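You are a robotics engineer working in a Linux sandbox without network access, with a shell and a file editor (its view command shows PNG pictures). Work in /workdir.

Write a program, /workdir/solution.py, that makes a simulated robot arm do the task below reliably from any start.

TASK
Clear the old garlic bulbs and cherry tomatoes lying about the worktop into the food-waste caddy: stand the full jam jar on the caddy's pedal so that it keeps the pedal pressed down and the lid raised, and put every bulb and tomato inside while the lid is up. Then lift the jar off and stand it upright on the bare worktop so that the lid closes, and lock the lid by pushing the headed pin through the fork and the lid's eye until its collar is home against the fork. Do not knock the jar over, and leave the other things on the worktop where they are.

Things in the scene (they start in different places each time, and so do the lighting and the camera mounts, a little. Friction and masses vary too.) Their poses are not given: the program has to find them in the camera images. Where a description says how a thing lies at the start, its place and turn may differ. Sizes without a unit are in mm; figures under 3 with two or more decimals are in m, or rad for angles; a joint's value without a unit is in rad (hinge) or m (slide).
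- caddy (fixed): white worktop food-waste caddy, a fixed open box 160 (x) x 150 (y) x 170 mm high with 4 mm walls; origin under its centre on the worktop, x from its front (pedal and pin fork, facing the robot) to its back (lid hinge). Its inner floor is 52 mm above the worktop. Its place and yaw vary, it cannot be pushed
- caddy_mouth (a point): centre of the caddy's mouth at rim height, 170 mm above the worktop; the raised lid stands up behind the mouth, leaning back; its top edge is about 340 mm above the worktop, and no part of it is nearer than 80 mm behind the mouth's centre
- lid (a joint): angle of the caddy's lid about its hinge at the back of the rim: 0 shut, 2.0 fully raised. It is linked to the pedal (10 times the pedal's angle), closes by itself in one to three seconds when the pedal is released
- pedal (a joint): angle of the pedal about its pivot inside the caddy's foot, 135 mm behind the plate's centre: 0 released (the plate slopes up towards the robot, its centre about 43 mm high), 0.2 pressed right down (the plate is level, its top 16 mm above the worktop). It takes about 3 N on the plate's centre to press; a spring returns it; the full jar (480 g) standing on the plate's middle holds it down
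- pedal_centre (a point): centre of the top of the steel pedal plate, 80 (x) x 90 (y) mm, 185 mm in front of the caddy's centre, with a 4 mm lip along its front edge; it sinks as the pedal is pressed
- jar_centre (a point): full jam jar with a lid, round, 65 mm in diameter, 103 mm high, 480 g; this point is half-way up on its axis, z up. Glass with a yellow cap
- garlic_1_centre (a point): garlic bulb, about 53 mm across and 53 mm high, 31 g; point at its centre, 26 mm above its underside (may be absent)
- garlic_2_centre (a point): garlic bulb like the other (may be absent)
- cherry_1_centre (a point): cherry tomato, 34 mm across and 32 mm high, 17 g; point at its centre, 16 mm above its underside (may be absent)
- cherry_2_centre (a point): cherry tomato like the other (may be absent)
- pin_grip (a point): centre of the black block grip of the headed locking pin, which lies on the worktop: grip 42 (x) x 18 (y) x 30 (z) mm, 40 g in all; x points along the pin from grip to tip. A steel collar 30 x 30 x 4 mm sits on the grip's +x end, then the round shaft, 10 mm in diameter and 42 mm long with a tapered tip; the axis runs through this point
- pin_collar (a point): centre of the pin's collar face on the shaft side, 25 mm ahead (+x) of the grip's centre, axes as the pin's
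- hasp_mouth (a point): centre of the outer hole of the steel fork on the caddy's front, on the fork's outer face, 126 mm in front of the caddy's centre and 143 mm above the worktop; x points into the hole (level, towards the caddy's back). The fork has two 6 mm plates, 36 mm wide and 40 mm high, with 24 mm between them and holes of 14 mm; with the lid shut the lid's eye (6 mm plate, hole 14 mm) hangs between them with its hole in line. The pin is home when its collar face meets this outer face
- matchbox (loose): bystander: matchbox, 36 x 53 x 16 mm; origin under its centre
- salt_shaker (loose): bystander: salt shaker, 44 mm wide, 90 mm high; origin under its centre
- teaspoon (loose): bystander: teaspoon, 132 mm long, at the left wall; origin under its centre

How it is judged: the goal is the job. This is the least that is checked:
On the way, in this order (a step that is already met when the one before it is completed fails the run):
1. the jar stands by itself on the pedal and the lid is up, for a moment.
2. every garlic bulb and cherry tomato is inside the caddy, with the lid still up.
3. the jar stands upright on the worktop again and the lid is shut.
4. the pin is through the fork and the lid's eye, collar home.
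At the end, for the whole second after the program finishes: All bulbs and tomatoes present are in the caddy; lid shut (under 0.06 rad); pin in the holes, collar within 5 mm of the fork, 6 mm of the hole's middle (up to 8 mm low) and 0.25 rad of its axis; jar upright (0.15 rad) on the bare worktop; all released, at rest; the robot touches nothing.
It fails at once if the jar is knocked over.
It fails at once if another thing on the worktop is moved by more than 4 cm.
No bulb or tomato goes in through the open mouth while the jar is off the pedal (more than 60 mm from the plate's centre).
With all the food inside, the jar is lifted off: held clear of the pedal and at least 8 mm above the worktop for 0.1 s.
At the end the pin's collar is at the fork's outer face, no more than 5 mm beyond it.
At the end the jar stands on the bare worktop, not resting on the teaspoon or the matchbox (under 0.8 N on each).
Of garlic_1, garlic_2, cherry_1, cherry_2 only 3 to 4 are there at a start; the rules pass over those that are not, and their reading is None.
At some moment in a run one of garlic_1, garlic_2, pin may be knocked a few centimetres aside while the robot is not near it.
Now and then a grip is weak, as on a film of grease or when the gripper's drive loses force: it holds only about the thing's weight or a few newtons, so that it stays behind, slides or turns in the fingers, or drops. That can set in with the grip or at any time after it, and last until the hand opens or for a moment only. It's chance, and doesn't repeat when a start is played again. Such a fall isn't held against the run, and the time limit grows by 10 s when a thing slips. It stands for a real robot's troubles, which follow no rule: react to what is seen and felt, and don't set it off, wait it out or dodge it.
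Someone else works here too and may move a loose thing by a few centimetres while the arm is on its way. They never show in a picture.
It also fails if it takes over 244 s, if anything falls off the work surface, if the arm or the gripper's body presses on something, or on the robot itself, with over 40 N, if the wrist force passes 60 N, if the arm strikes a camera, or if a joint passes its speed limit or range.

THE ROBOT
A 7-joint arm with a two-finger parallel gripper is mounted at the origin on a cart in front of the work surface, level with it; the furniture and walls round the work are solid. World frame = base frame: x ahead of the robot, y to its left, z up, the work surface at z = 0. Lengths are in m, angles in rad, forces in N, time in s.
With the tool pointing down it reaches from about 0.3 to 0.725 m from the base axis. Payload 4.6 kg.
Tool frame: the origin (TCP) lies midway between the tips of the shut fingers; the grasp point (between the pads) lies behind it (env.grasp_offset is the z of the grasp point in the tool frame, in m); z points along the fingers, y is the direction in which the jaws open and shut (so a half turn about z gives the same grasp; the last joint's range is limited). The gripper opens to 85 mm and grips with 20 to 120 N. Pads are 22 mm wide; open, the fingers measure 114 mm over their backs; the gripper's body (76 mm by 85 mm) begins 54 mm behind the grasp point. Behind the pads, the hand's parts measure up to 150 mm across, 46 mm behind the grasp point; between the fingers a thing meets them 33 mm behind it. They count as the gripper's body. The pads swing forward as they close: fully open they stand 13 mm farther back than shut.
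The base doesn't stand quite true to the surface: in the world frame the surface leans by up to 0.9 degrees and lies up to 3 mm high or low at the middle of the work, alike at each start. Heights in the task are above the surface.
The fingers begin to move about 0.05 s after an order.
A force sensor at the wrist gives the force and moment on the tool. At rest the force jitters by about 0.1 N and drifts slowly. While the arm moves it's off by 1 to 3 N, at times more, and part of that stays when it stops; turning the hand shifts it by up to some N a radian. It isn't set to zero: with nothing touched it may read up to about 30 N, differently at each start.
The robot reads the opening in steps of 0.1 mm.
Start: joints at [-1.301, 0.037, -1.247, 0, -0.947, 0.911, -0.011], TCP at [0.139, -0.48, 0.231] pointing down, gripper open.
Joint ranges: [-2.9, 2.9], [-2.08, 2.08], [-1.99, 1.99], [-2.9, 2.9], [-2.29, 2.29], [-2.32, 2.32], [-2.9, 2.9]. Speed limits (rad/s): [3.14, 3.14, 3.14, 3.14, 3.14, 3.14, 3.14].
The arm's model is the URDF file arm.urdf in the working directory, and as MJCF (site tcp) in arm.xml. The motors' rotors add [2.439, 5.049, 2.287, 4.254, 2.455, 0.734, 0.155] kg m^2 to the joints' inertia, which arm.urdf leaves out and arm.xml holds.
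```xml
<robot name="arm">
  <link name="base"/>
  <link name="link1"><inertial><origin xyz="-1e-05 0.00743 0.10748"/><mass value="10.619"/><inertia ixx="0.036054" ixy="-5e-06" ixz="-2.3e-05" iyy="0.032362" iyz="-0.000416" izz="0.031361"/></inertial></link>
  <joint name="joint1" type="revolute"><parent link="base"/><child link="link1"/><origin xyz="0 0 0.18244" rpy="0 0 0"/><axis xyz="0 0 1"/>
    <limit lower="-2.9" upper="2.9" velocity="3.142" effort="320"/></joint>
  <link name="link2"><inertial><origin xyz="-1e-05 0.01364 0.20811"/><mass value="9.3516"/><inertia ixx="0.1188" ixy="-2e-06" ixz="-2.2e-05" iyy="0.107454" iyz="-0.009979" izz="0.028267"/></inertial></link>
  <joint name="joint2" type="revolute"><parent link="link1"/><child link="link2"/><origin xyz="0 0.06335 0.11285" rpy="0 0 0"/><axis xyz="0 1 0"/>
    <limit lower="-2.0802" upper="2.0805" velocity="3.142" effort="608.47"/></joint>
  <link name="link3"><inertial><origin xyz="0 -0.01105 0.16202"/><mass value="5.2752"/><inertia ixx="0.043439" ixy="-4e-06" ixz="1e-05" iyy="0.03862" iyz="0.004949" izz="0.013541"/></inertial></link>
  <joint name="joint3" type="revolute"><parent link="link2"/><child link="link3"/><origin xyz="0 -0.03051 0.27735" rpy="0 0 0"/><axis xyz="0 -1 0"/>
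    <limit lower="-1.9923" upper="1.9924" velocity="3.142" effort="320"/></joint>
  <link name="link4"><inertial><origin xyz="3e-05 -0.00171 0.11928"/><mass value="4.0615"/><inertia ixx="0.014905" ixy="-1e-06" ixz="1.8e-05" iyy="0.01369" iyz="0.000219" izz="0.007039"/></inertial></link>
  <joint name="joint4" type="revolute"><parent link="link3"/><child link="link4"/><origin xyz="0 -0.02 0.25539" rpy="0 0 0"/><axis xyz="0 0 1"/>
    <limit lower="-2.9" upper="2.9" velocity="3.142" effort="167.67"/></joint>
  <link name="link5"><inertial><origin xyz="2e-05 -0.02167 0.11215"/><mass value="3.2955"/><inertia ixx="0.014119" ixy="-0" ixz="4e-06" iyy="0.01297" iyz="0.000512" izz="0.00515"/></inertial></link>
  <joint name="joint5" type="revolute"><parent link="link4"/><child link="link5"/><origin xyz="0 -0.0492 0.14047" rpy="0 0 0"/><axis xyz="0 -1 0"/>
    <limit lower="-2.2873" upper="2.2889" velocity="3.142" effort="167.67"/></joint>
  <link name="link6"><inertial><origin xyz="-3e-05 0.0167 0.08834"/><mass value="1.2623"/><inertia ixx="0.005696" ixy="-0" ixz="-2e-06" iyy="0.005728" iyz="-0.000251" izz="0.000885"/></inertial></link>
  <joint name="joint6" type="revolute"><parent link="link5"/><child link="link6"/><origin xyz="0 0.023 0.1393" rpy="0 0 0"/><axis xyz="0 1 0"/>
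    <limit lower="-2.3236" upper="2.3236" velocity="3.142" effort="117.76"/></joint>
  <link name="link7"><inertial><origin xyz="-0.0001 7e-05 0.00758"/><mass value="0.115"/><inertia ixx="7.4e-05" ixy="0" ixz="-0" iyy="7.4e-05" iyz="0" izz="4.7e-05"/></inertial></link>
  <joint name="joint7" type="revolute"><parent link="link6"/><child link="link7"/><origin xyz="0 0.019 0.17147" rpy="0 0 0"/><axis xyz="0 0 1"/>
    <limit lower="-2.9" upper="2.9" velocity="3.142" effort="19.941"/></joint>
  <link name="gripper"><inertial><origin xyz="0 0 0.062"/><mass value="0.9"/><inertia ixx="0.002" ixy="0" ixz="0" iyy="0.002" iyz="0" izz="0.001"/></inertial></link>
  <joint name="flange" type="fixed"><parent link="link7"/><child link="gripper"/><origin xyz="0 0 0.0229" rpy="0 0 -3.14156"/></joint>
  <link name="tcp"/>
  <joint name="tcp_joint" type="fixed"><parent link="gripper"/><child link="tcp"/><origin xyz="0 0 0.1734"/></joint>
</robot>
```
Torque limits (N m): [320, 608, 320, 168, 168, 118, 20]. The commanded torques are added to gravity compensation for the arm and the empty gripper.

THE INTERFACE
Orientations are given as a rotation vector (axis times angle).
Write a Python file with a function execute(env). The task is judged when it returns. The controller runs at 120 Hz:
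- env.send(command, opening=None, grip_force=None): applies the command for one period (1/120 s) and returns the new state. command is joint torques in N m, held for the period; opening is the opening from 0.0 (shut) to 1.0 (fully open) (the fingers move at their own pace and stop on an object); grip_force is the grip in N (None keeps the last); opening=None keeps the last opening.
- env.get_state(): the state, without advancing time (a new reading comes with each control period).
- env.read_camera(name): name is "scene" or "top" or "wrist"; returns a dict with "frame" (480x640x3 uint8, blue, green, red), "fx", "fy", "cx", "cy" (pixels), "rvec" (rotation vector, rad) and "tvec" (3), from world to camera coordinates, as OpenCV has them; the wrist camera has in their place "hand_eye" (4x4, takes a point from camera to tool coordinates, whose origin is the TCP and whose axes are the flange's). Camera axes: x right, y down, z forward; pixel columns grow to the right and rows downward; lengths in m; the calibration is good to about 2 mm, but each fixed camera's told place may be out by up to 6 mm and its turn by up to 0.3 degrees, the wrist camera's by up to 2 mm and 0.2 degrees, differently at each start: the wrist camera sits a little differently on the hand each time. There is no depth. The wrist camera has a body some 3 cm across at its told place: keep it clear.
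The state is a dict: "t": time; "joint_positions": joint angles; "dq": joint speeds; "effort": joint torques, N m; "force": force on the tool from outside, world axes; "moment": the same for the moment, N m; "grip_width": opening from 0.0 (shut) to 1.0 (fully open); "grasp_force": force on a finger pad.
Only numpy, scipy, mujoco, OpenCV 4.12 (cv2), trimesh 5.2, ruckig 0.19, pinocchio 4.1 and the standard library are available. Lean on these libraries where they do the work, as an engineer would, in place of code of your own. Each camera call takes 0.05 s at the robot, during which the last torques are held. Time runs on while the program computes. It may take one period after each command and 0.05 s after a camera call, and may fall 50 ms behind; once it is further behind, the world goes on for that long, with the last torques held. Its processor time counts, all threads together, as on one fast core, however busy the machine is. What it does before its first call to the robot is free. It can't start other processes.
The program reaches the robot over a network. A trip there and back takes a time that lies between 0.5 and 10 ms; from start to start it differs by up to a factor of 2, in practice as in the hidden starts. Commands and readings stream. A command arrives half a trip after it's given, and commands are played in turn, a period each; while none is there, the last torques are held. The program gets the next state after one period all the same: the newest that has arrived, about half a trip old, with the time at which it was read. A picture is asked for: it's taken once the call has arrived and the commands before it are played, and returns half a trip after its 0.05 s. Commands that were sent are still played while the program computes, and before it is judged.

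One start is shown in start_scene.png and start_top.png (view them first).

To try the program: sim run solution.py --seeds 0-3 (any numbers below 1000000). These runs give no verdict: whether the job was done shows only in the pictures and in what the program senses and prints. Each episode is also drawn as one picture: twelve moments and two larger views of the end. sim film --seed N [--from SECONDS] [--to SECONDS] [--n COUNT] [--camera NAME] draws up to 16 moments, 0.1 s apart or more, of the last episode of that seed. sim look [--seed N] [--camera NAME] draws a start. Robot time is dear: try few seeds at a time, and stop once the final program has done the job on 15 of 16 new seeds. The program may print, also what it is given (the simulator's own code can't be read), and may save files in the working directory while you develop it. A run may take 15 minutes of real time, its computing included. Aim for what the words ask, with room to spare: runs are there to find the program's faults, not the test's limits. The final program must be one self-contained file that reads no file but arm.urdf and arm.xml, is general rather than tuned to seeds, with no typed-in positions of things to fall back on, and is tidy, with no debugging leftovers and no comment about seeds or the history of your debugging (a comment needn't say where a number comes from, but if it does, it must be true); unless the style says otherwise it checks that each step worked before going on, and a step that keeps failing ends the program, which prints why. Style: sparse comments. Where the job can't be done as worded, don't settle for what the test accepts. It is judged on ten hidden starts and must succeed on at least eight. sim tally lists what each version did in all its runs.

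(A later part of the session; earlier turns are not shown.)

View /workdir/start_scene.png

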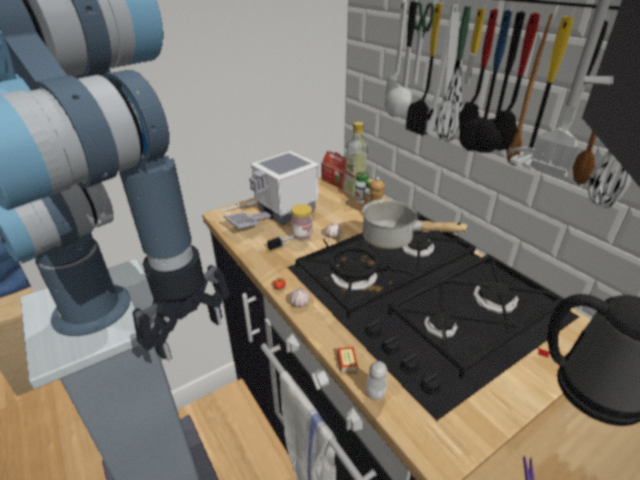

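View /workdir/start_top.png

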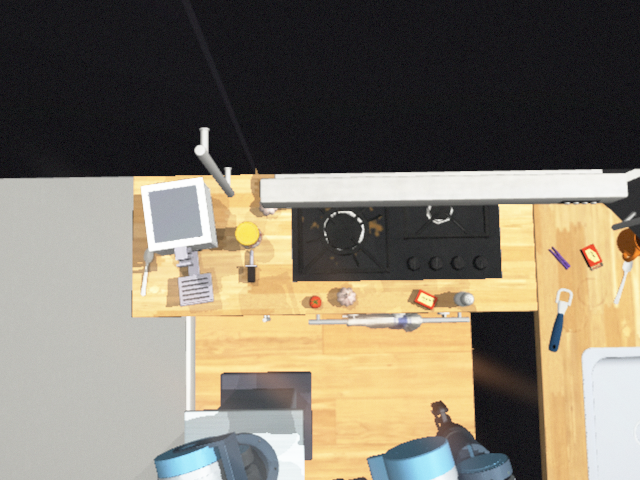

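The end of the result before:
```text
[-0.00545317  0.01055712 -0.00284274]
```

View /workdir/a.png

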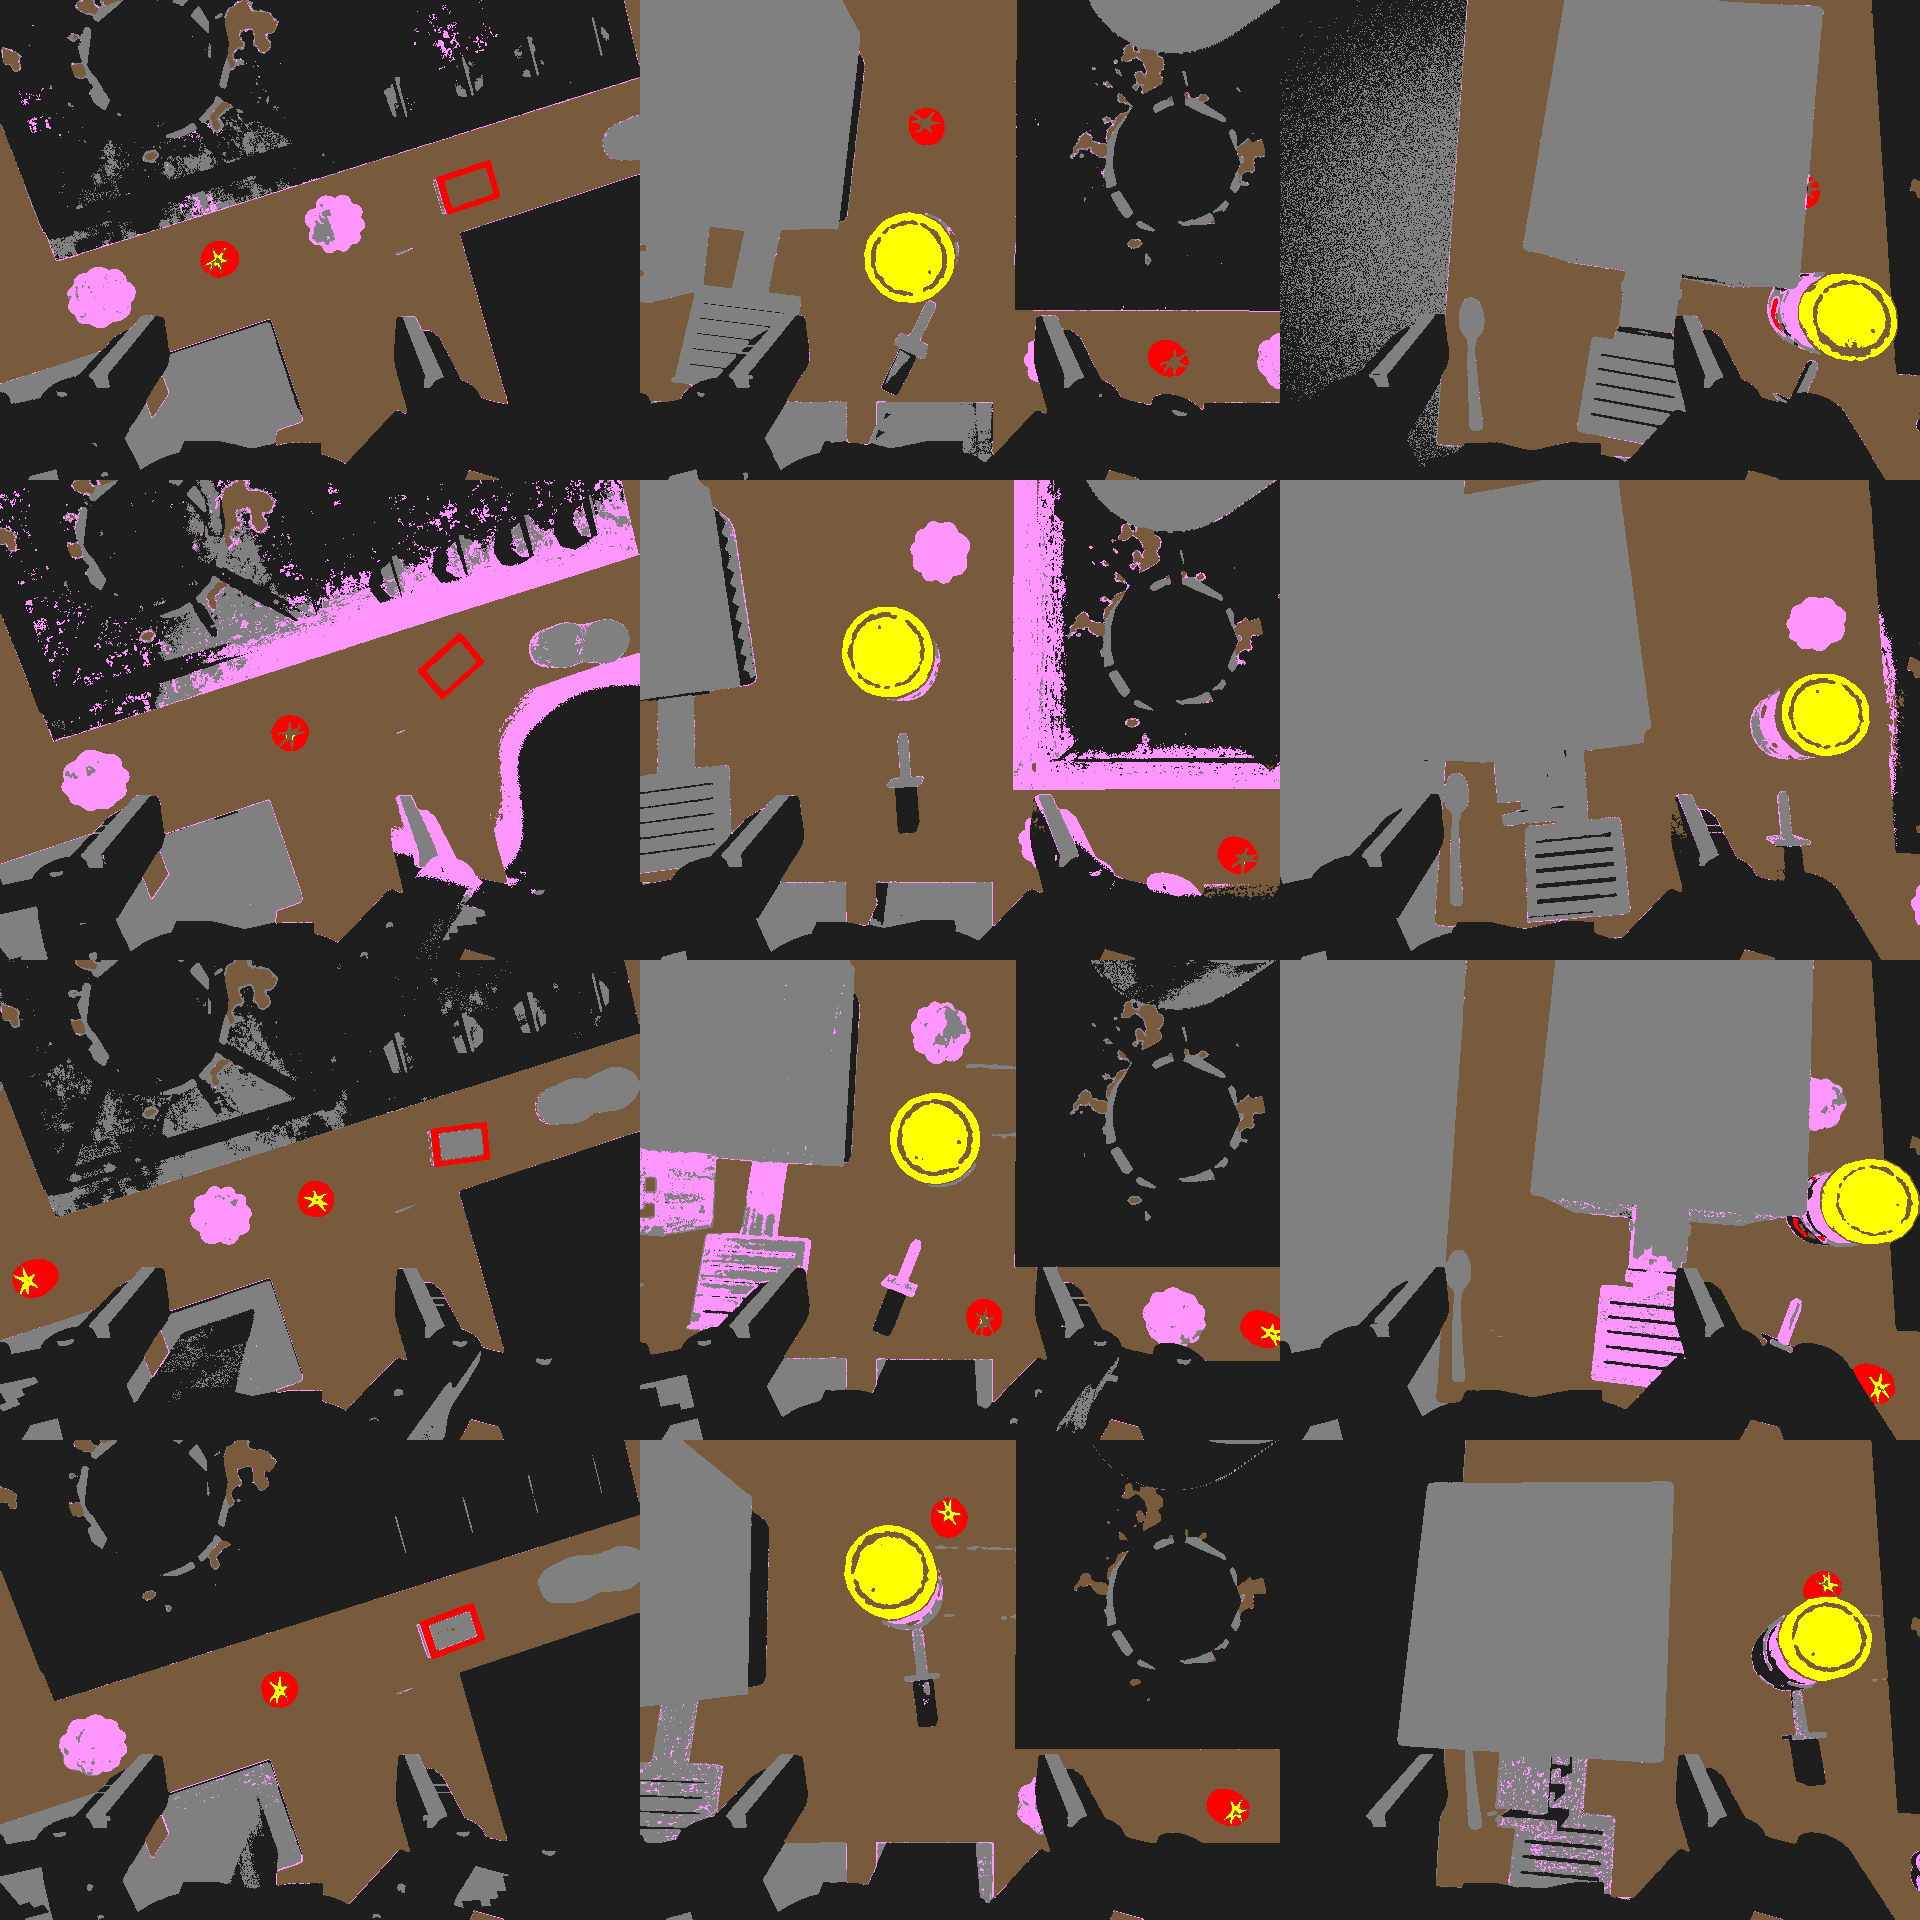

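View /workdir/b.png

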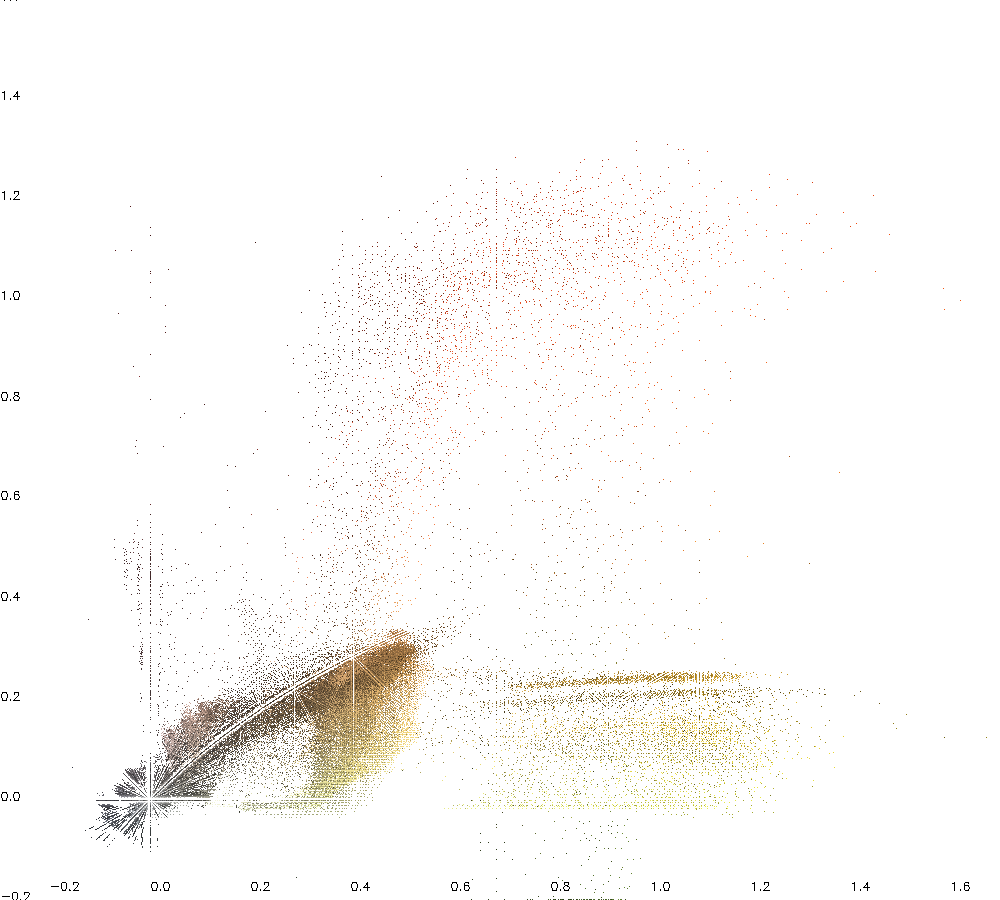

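```bash
cd /workdir; cat > cal.py <<'E'
import pickle,cv2,numpy as np
from scipy.optimize import least_squares
from scipy.ndimage import map_coordinates
np.set_printoptions(precision=2,suppress=True,linewidth=170)
rv=lambda v:cv2.Rodrigues(np.array(v,float))[0]
RW=rv([-.00284,-.01056,0]); oW=np.array([0,0,-.00545])
def cam(c,h):
    p,R=c['tcp']; p=RW.T@(p-oW); R=RW.T@R; H=c['hand_eye']
    return R@H[:3,:3]@rv(h[3:6]), p+R@(H[:3,3]+h[:3])
def proj(c,h,P):
    R,o=cam(c,h); x=(P-o)@R; return x[:,:2]/x[:,2:]*c['fx']*(1+h[6])+[c['cx'],c['cy']]
def rect(c,x,z,S=.0005,n=900):
    g=(np.mgrid[:n,:n].reshape(2,-1).T-[n*.33,n/2])*-S
    P=np.c_[g@rv([0,0,x[2]])[:2,:2].T+x[:2],np.full(n*n,z)]
    uv=proj(c,x[4:],P).reshape(n,n,2).astype(np.float32); return cv2.remap(c['frame'],uv,None,cv2.INTER_LINEAR)
def edges(x,d):
    t=np.linspace(-.9,.9,25); hx,hy=d; o=np.ones(25)
    P=np.vstack([np.c_[hx*o,hy*t],np.c_[-hx*o,hy*t],np.c_[hx*t,hy*o],np.c_[hx*t,-hy*o]]); N=np.repeat([[1,0],[-1,0],[0,1],[0,-1]],25,0)
    R=rv([0,0,x[2]])[:2,:2]
    return np.c_[P@R.T+x[:2],np.full(100,x[3])],np.c_[N@R.T,np.zeros(100)]
def fit(V,x,d,free):
    for r in (14,8,4,3):
        obs=[]
        for c in V:
            P,N=edges(x,d); uv=proj(c,x[4:],P); T=proj(c,x[4:],P+np.cross(N,[0,0,1])*1e-3)-uv; n=np.c_[T[:,1],-T[:,0]]; n/=np.linalg.norm(n,axis=1)[:,None]
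            n*=np.sign(((proj(c,x[4:],P+N*1e-3)-uv)*n).sum(1))[:,None]
            s=np.arange(-r,r+.01,.25); g=cv2.GaussianBlur(c['frame'].astype(np.float32).mean(2),(0,0),.8)
            f=lambda s:map_coordinates(g,[uv[:,1:]+n[:,1:]*s,uv[:,:1]+n[:,:1]*s],order=1,mode='nearest')
            G=f(s+.75)-f(s-.75); k=G.argmax(1); m=uv+n*s[k][:,None]
            ok=(G.max(1)>5)&(m[:,0]>5)&(m[:,0]<635)&(m[:,1]>5)&((m[:,1]<305)|((abs(m[:,0]-280)<100)&(m[:,1]<410)))
            obs.append((c,ok,m,n))
        def res(y):
            P,_=edges(y[:11],y[11:])
            pr=np.r_[(y[3]-.179)/.0003,y[4:7]/.002,y[7:10]/.003,y[10]/.005,(y[11:]-d)/(.01 if free else 1e-6)]*.5
            return np.concatenate([((proj(c,y[4:11],P)-m)*n).sum(1)[ok] for c,ok,m,n in obs]+[pr])
        o=least_squares(res,np.r_[x,d],loss='soft_l1',f_scale=.5,x_scale=1e-3); x=o.x[:11]; d=o.x[11:] if free else d
    return x,d,np.median(abs(o.fun))
G={1607:(.655,.08,-.12),1723:(.651,.187,.15),1708:(.655,.095,-.05),2036:(.645,.19,-.08)}
rows=[]
for t in G:
    L,S=pickle.load(open(f'd/s{t}.pkl','rb')); V=S[4:8]
    x,d,r=fit(V,np.r_[G[t],.179,np.zeros(7)],np.array([.064,.06]),True); x,d,r=fit(V,x,d,True); print(t,x*1e3,d*1e3,r,S[4]['fx'],S[4]['cx'],S[4]['cy'],S[4]['hand_eye'][:3,3]*1e3)
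    if t==1607:
        cv2.imwrite('a.png',np.vstack([np.hstack([rect(V[3],x,.179),rect(V[2],x,.179)]),np.hstack([rect(V[3],x,.163),rect(V[2],x,.163)])]))
        pickle.dump(x,open('d/x.pkl','wb'))
E
python cal.py
```

View /workdir/a.png

```text
1607 [ 658.75   79.89 -123.11  179.51    1.55    0.28   -0.59   -0.82   -3.26   -0.05    2.3 ] [65.69 60.53] 0.21948262411213693 393.00021516379525 321.4987542614741 237.7745675296073 [  80.4    15.67 -143.79]
1723 [658.32 178.84 135.07 179.16   0.71   1.25   0.04   0.14   0.32   1.55   5.08] [65.61 60.45] 0.24427291522884936 393.00021516379525 321.4987542614741 237.7745675296073 [  80.4    15.67 -143.79]
1708 [ 653.91   91.69 -141.64  164.67  -20.23    7.78   18.96   63.95  -55.84   64.64   -0.46] [72.21 65.47] 0.3925076473731852 393.00021516379525 321.4987542614741 237.7745675296073 [  80.4    15.67 -143.79]
2036 [642.6  199.73 -34.86 179.    -0.01  -0.41  -0.03  -0.3   -0.05   0.09  -0.46] [57.2  59.34] 0.05157099142623481 393.00021516379525 321.4987542614741 237.7745675296073 [  80.4    15.67 -143.79]
```

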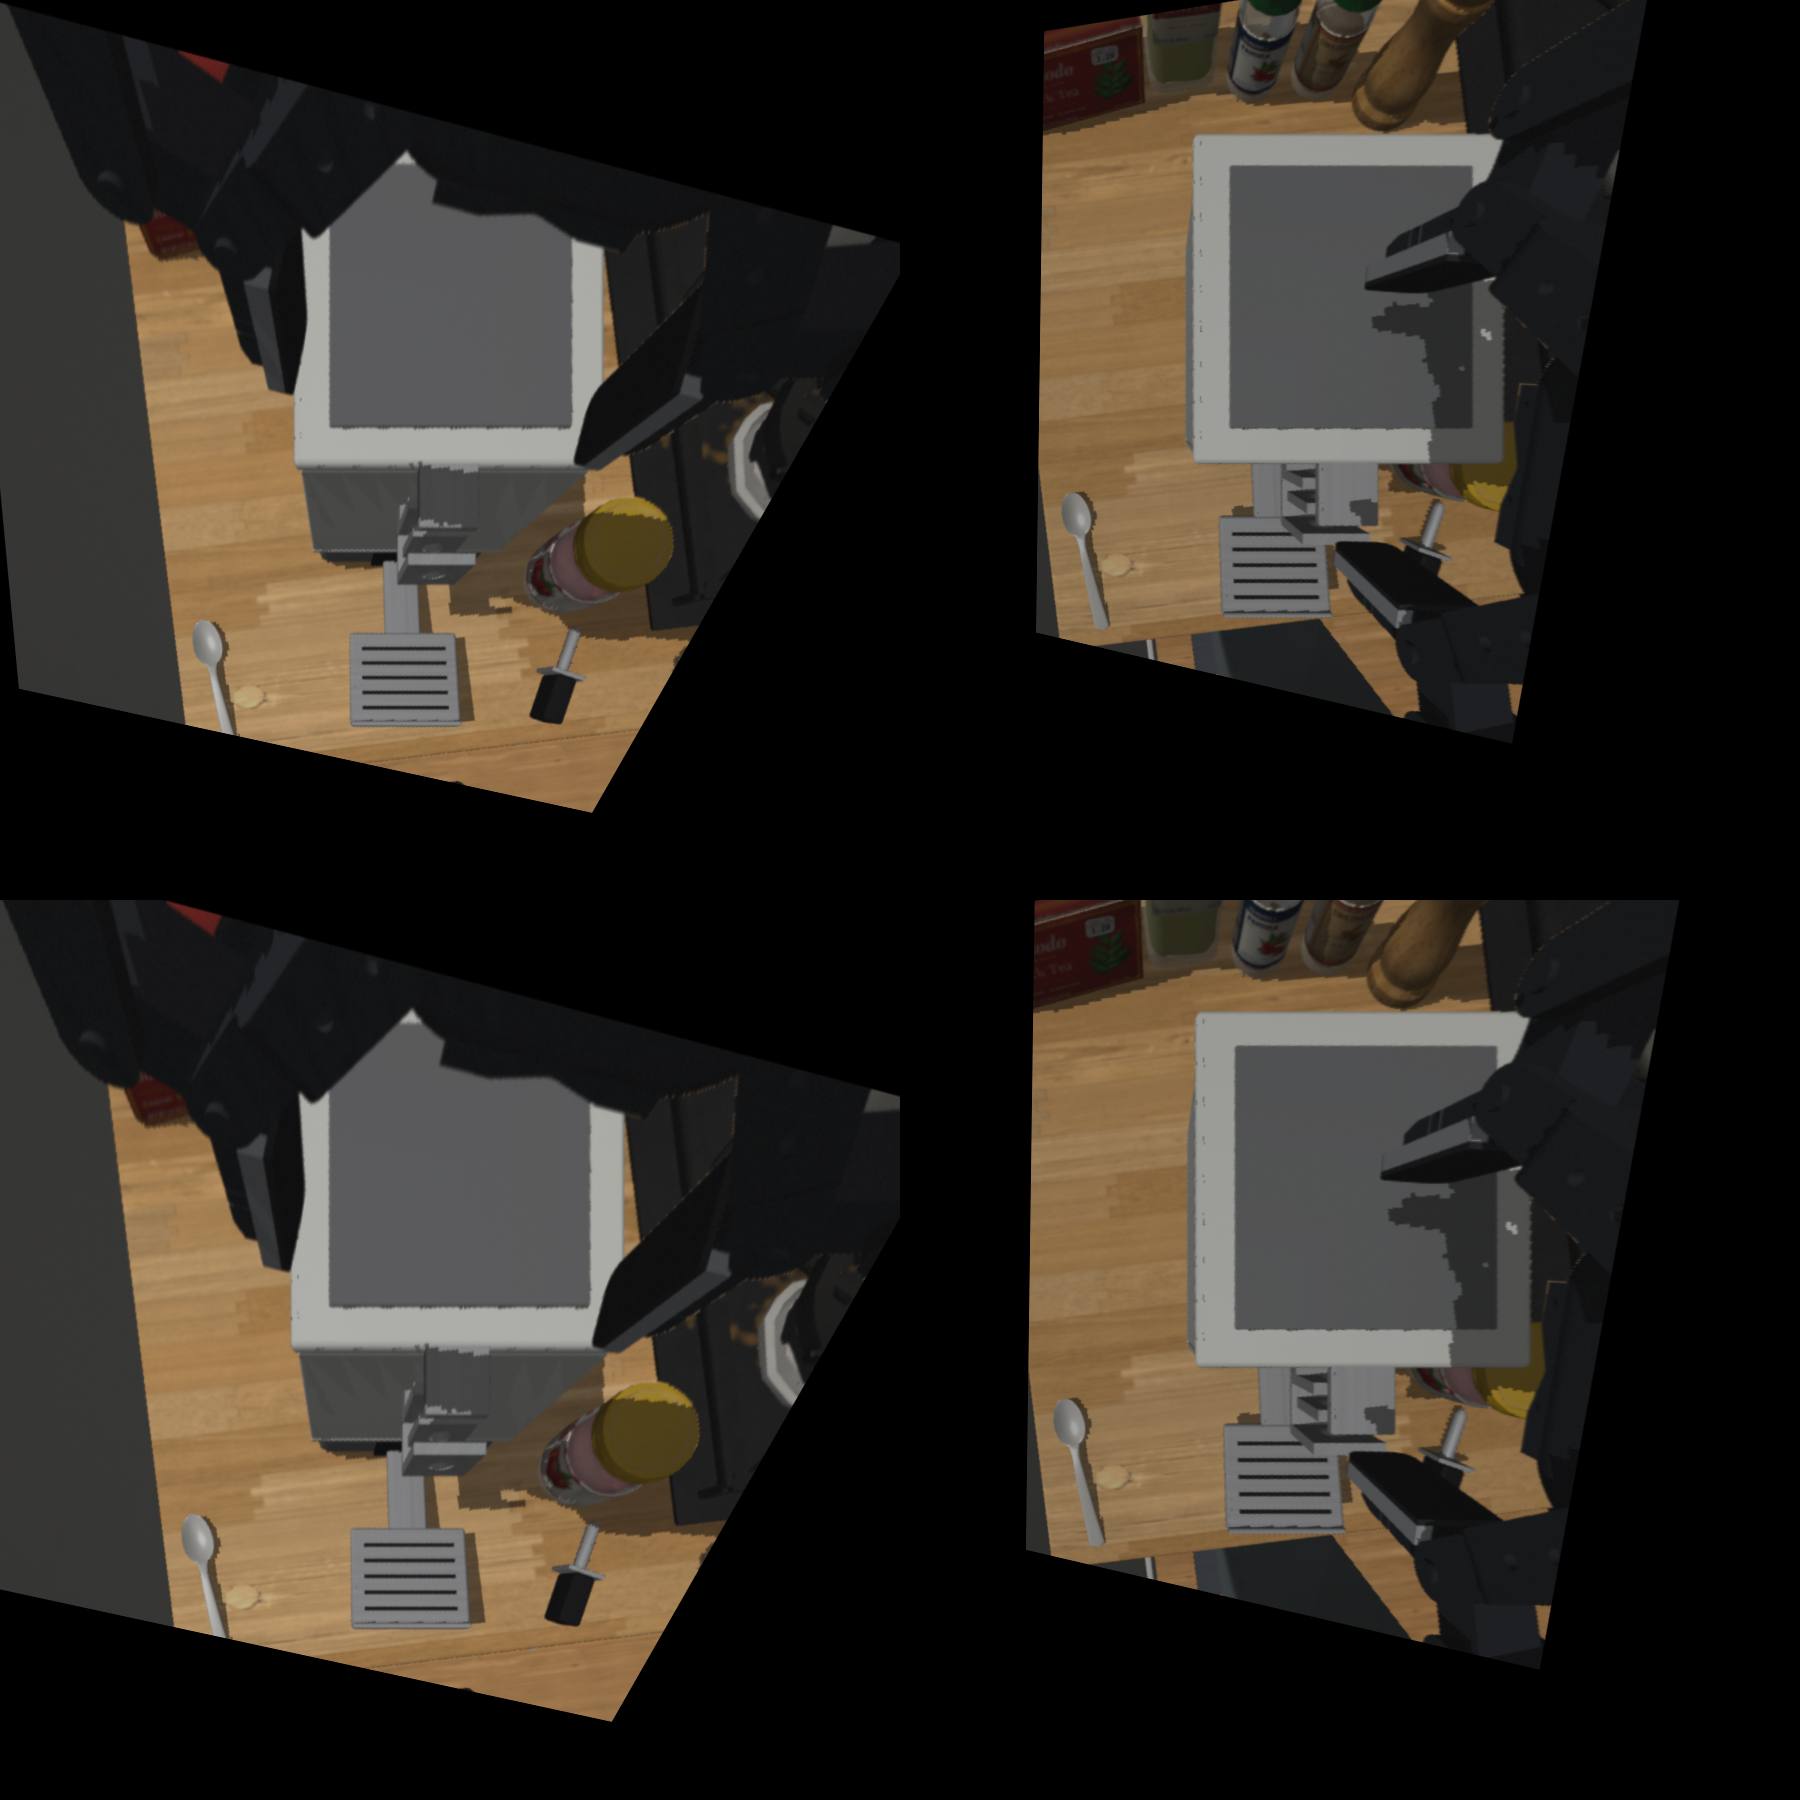

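```bash
cd /workdir; sed -i '/^G=/,$d' cal.py; python - <<'E'
from cal import *
x=pickle.load(open('d/x.pkl','rb'))
L,S=pickle.load(open('d/s1607.pkl','rb')); L,S1=pickle.load(open('d/p1.pkl','rb'))
def orth(c,z):
    X,Y=np.meshgrid(1-np.arange(640)*.001,.35-np.arange(1100)*.001,indexing='ij')
    uv=proj(c,x[4:],np.c_[X.ravel(),Y.ravel(),np.full(X.size,z)]).reshape(640,1100,2).astype(np.float32); im=cv2.remap(c['frame'],uv,None,1)
    for k in range(0,1100,50): cv2.line(im,(k,0),(k,640),(0,255,0),1) if k%100==50 else 0; cv2.putText(im,'%.2f'%(.35-k/1000),(k,10),0,.35,(255,255,255))
    for k in range(0,640,100): cv2.line(im,(0,k),(1100,k),(0,255,0)); cv2.putText(im,'%.2f'%(1-k/1000),(0,k),0,.35,(255,255,255))
    return im
cv2.imwrite('a.png',np.vstack([np.hstack([orth(S1[3],0),orth(S[6],0)[:,:600]]),np.hstack([orth(S[2],0),orth(S[3],0)[:,:600]]),np.hstack([orth(S1[3],.04),orth(S[3],.04)[:,:600]])]))
im=rect(S[7],x,.043)[550:800,300:600]; cv2.line(im,(0,297+374-550),(300,297+374-550),(0,255,0)); cv2.line(im,(150,0),(150,300),(0,255,0))
cv2.imwrite('b.png',cv2.resize(im,None,fx=3,fy=3))
E
```

View /workdir/a.png

View /workdir/b.png

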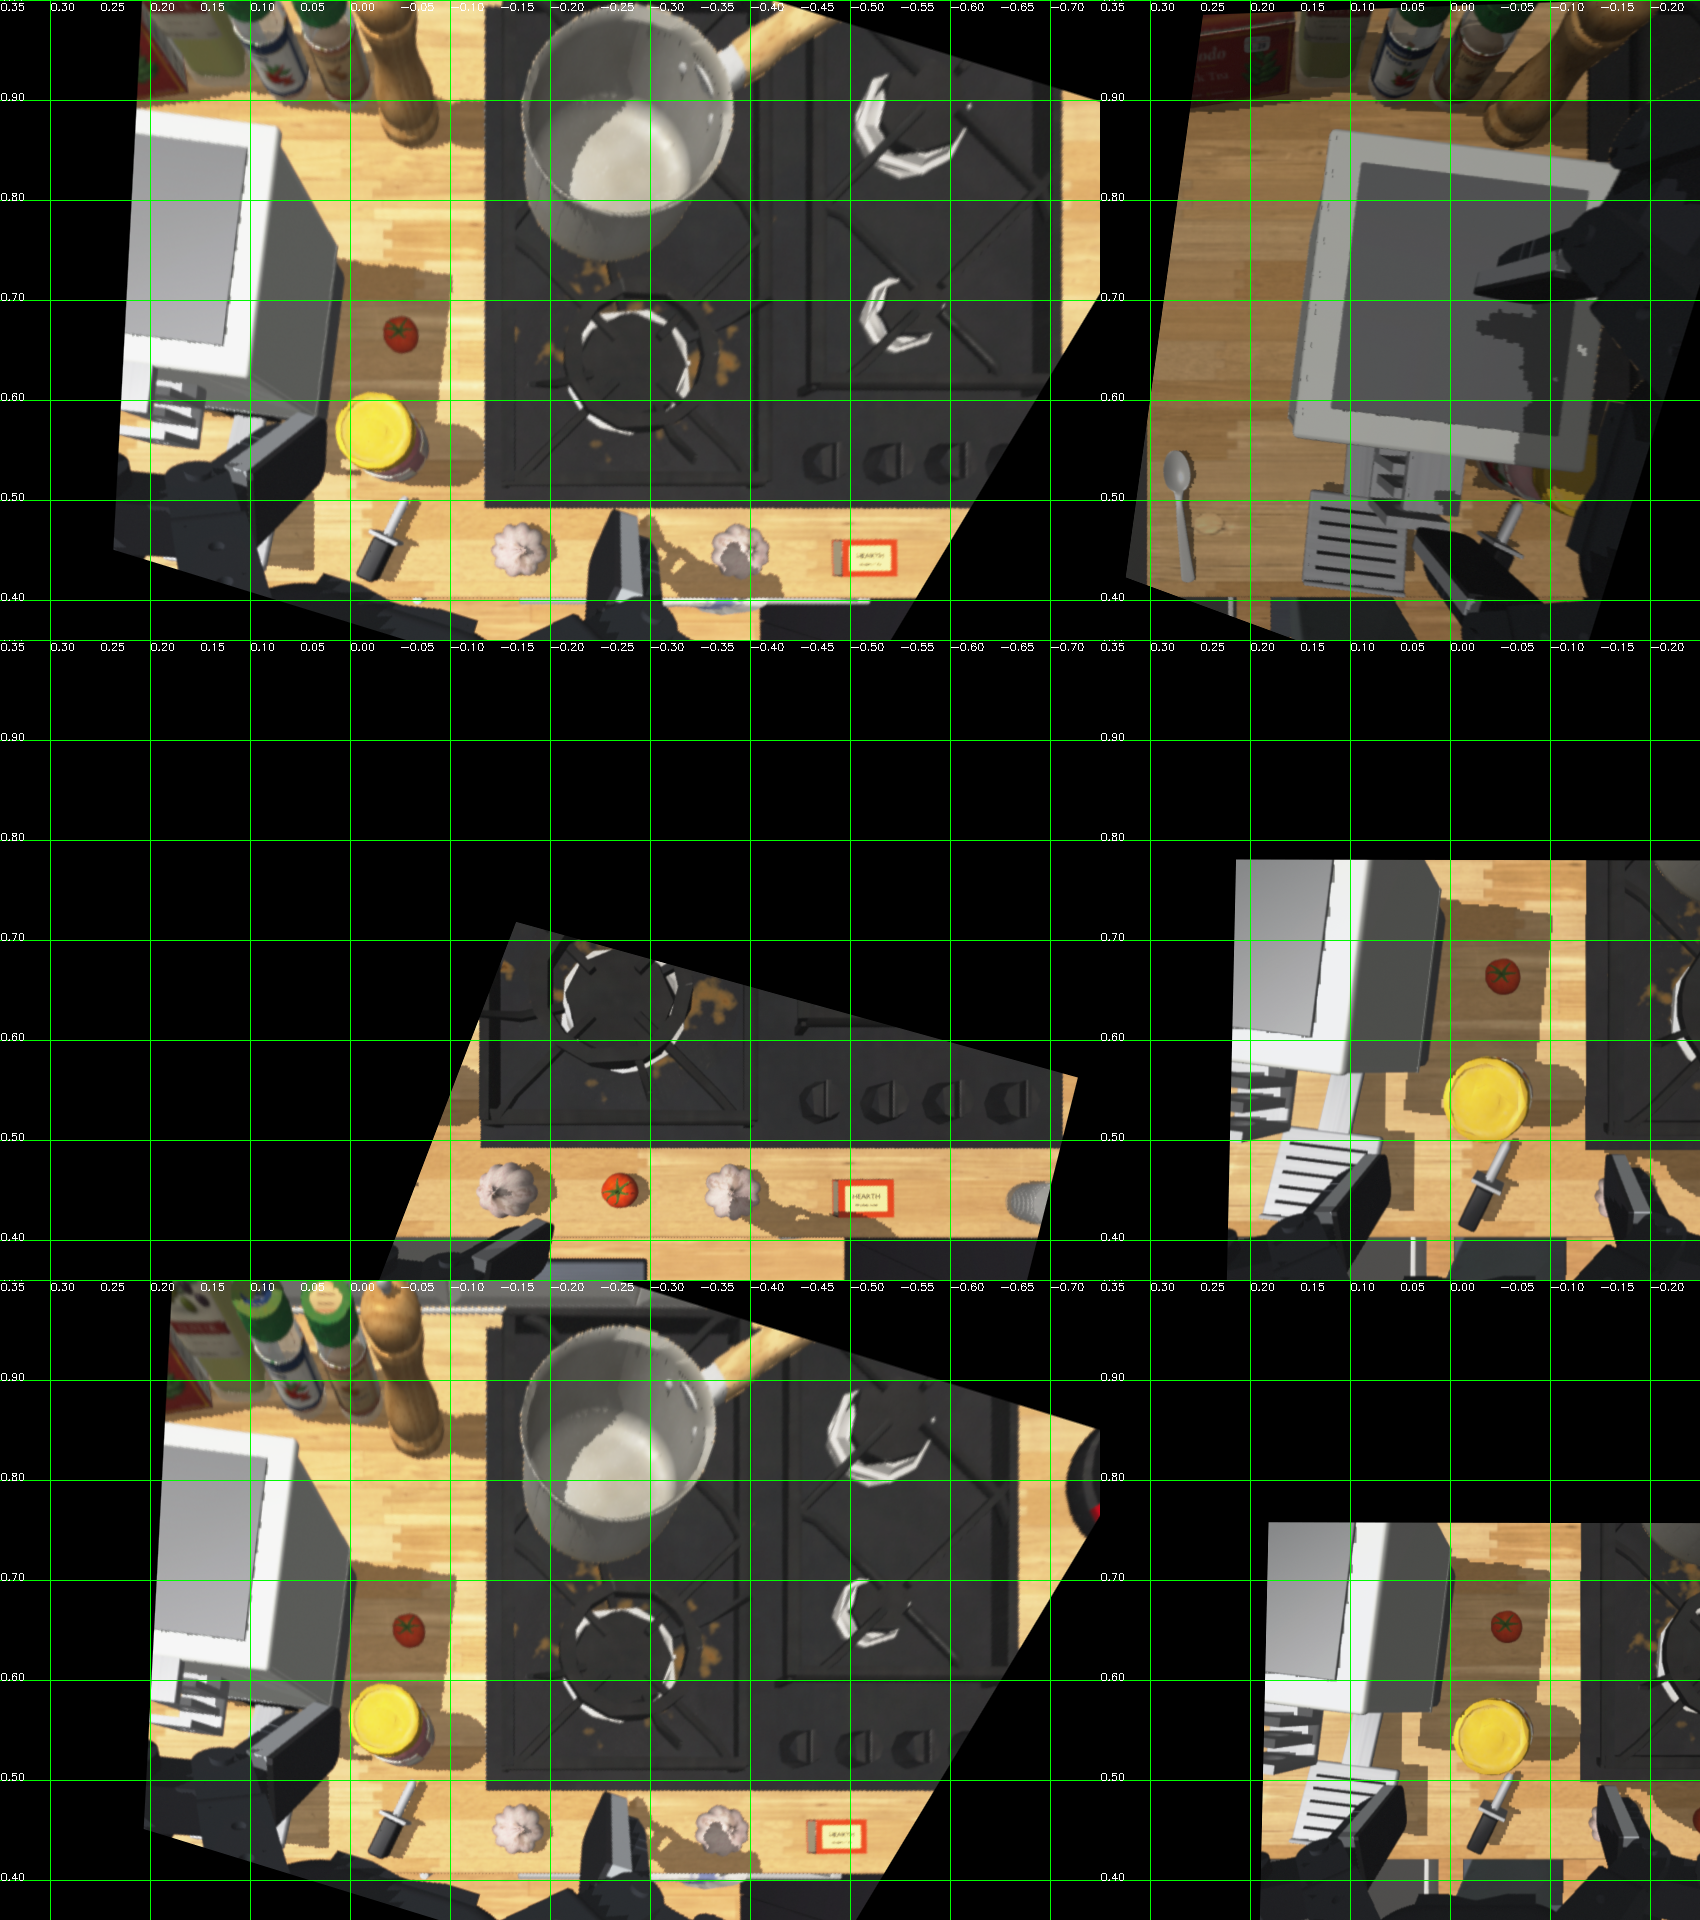

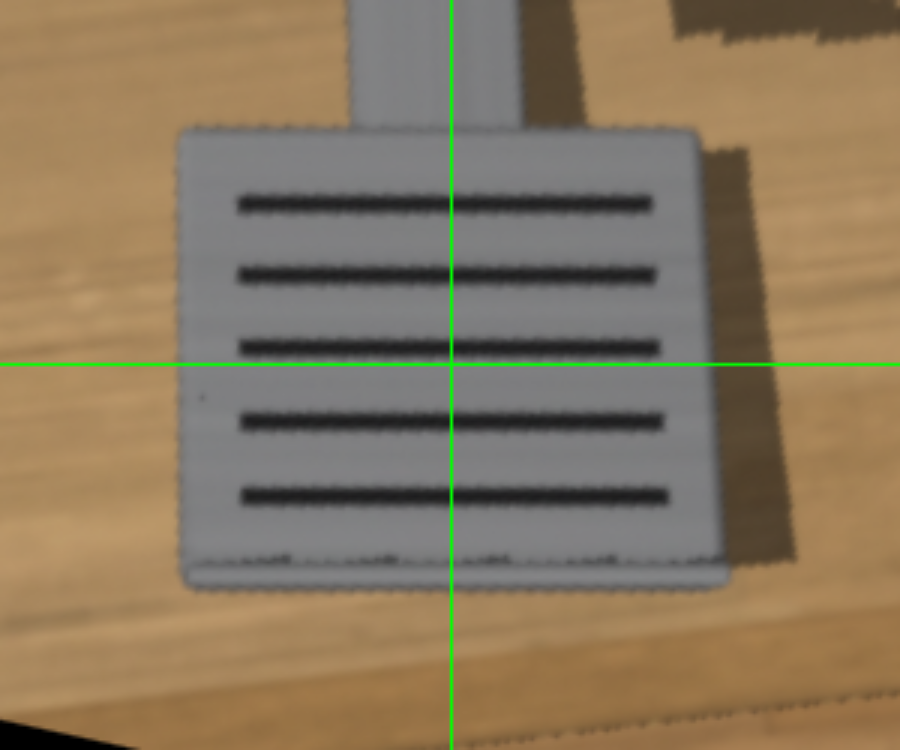

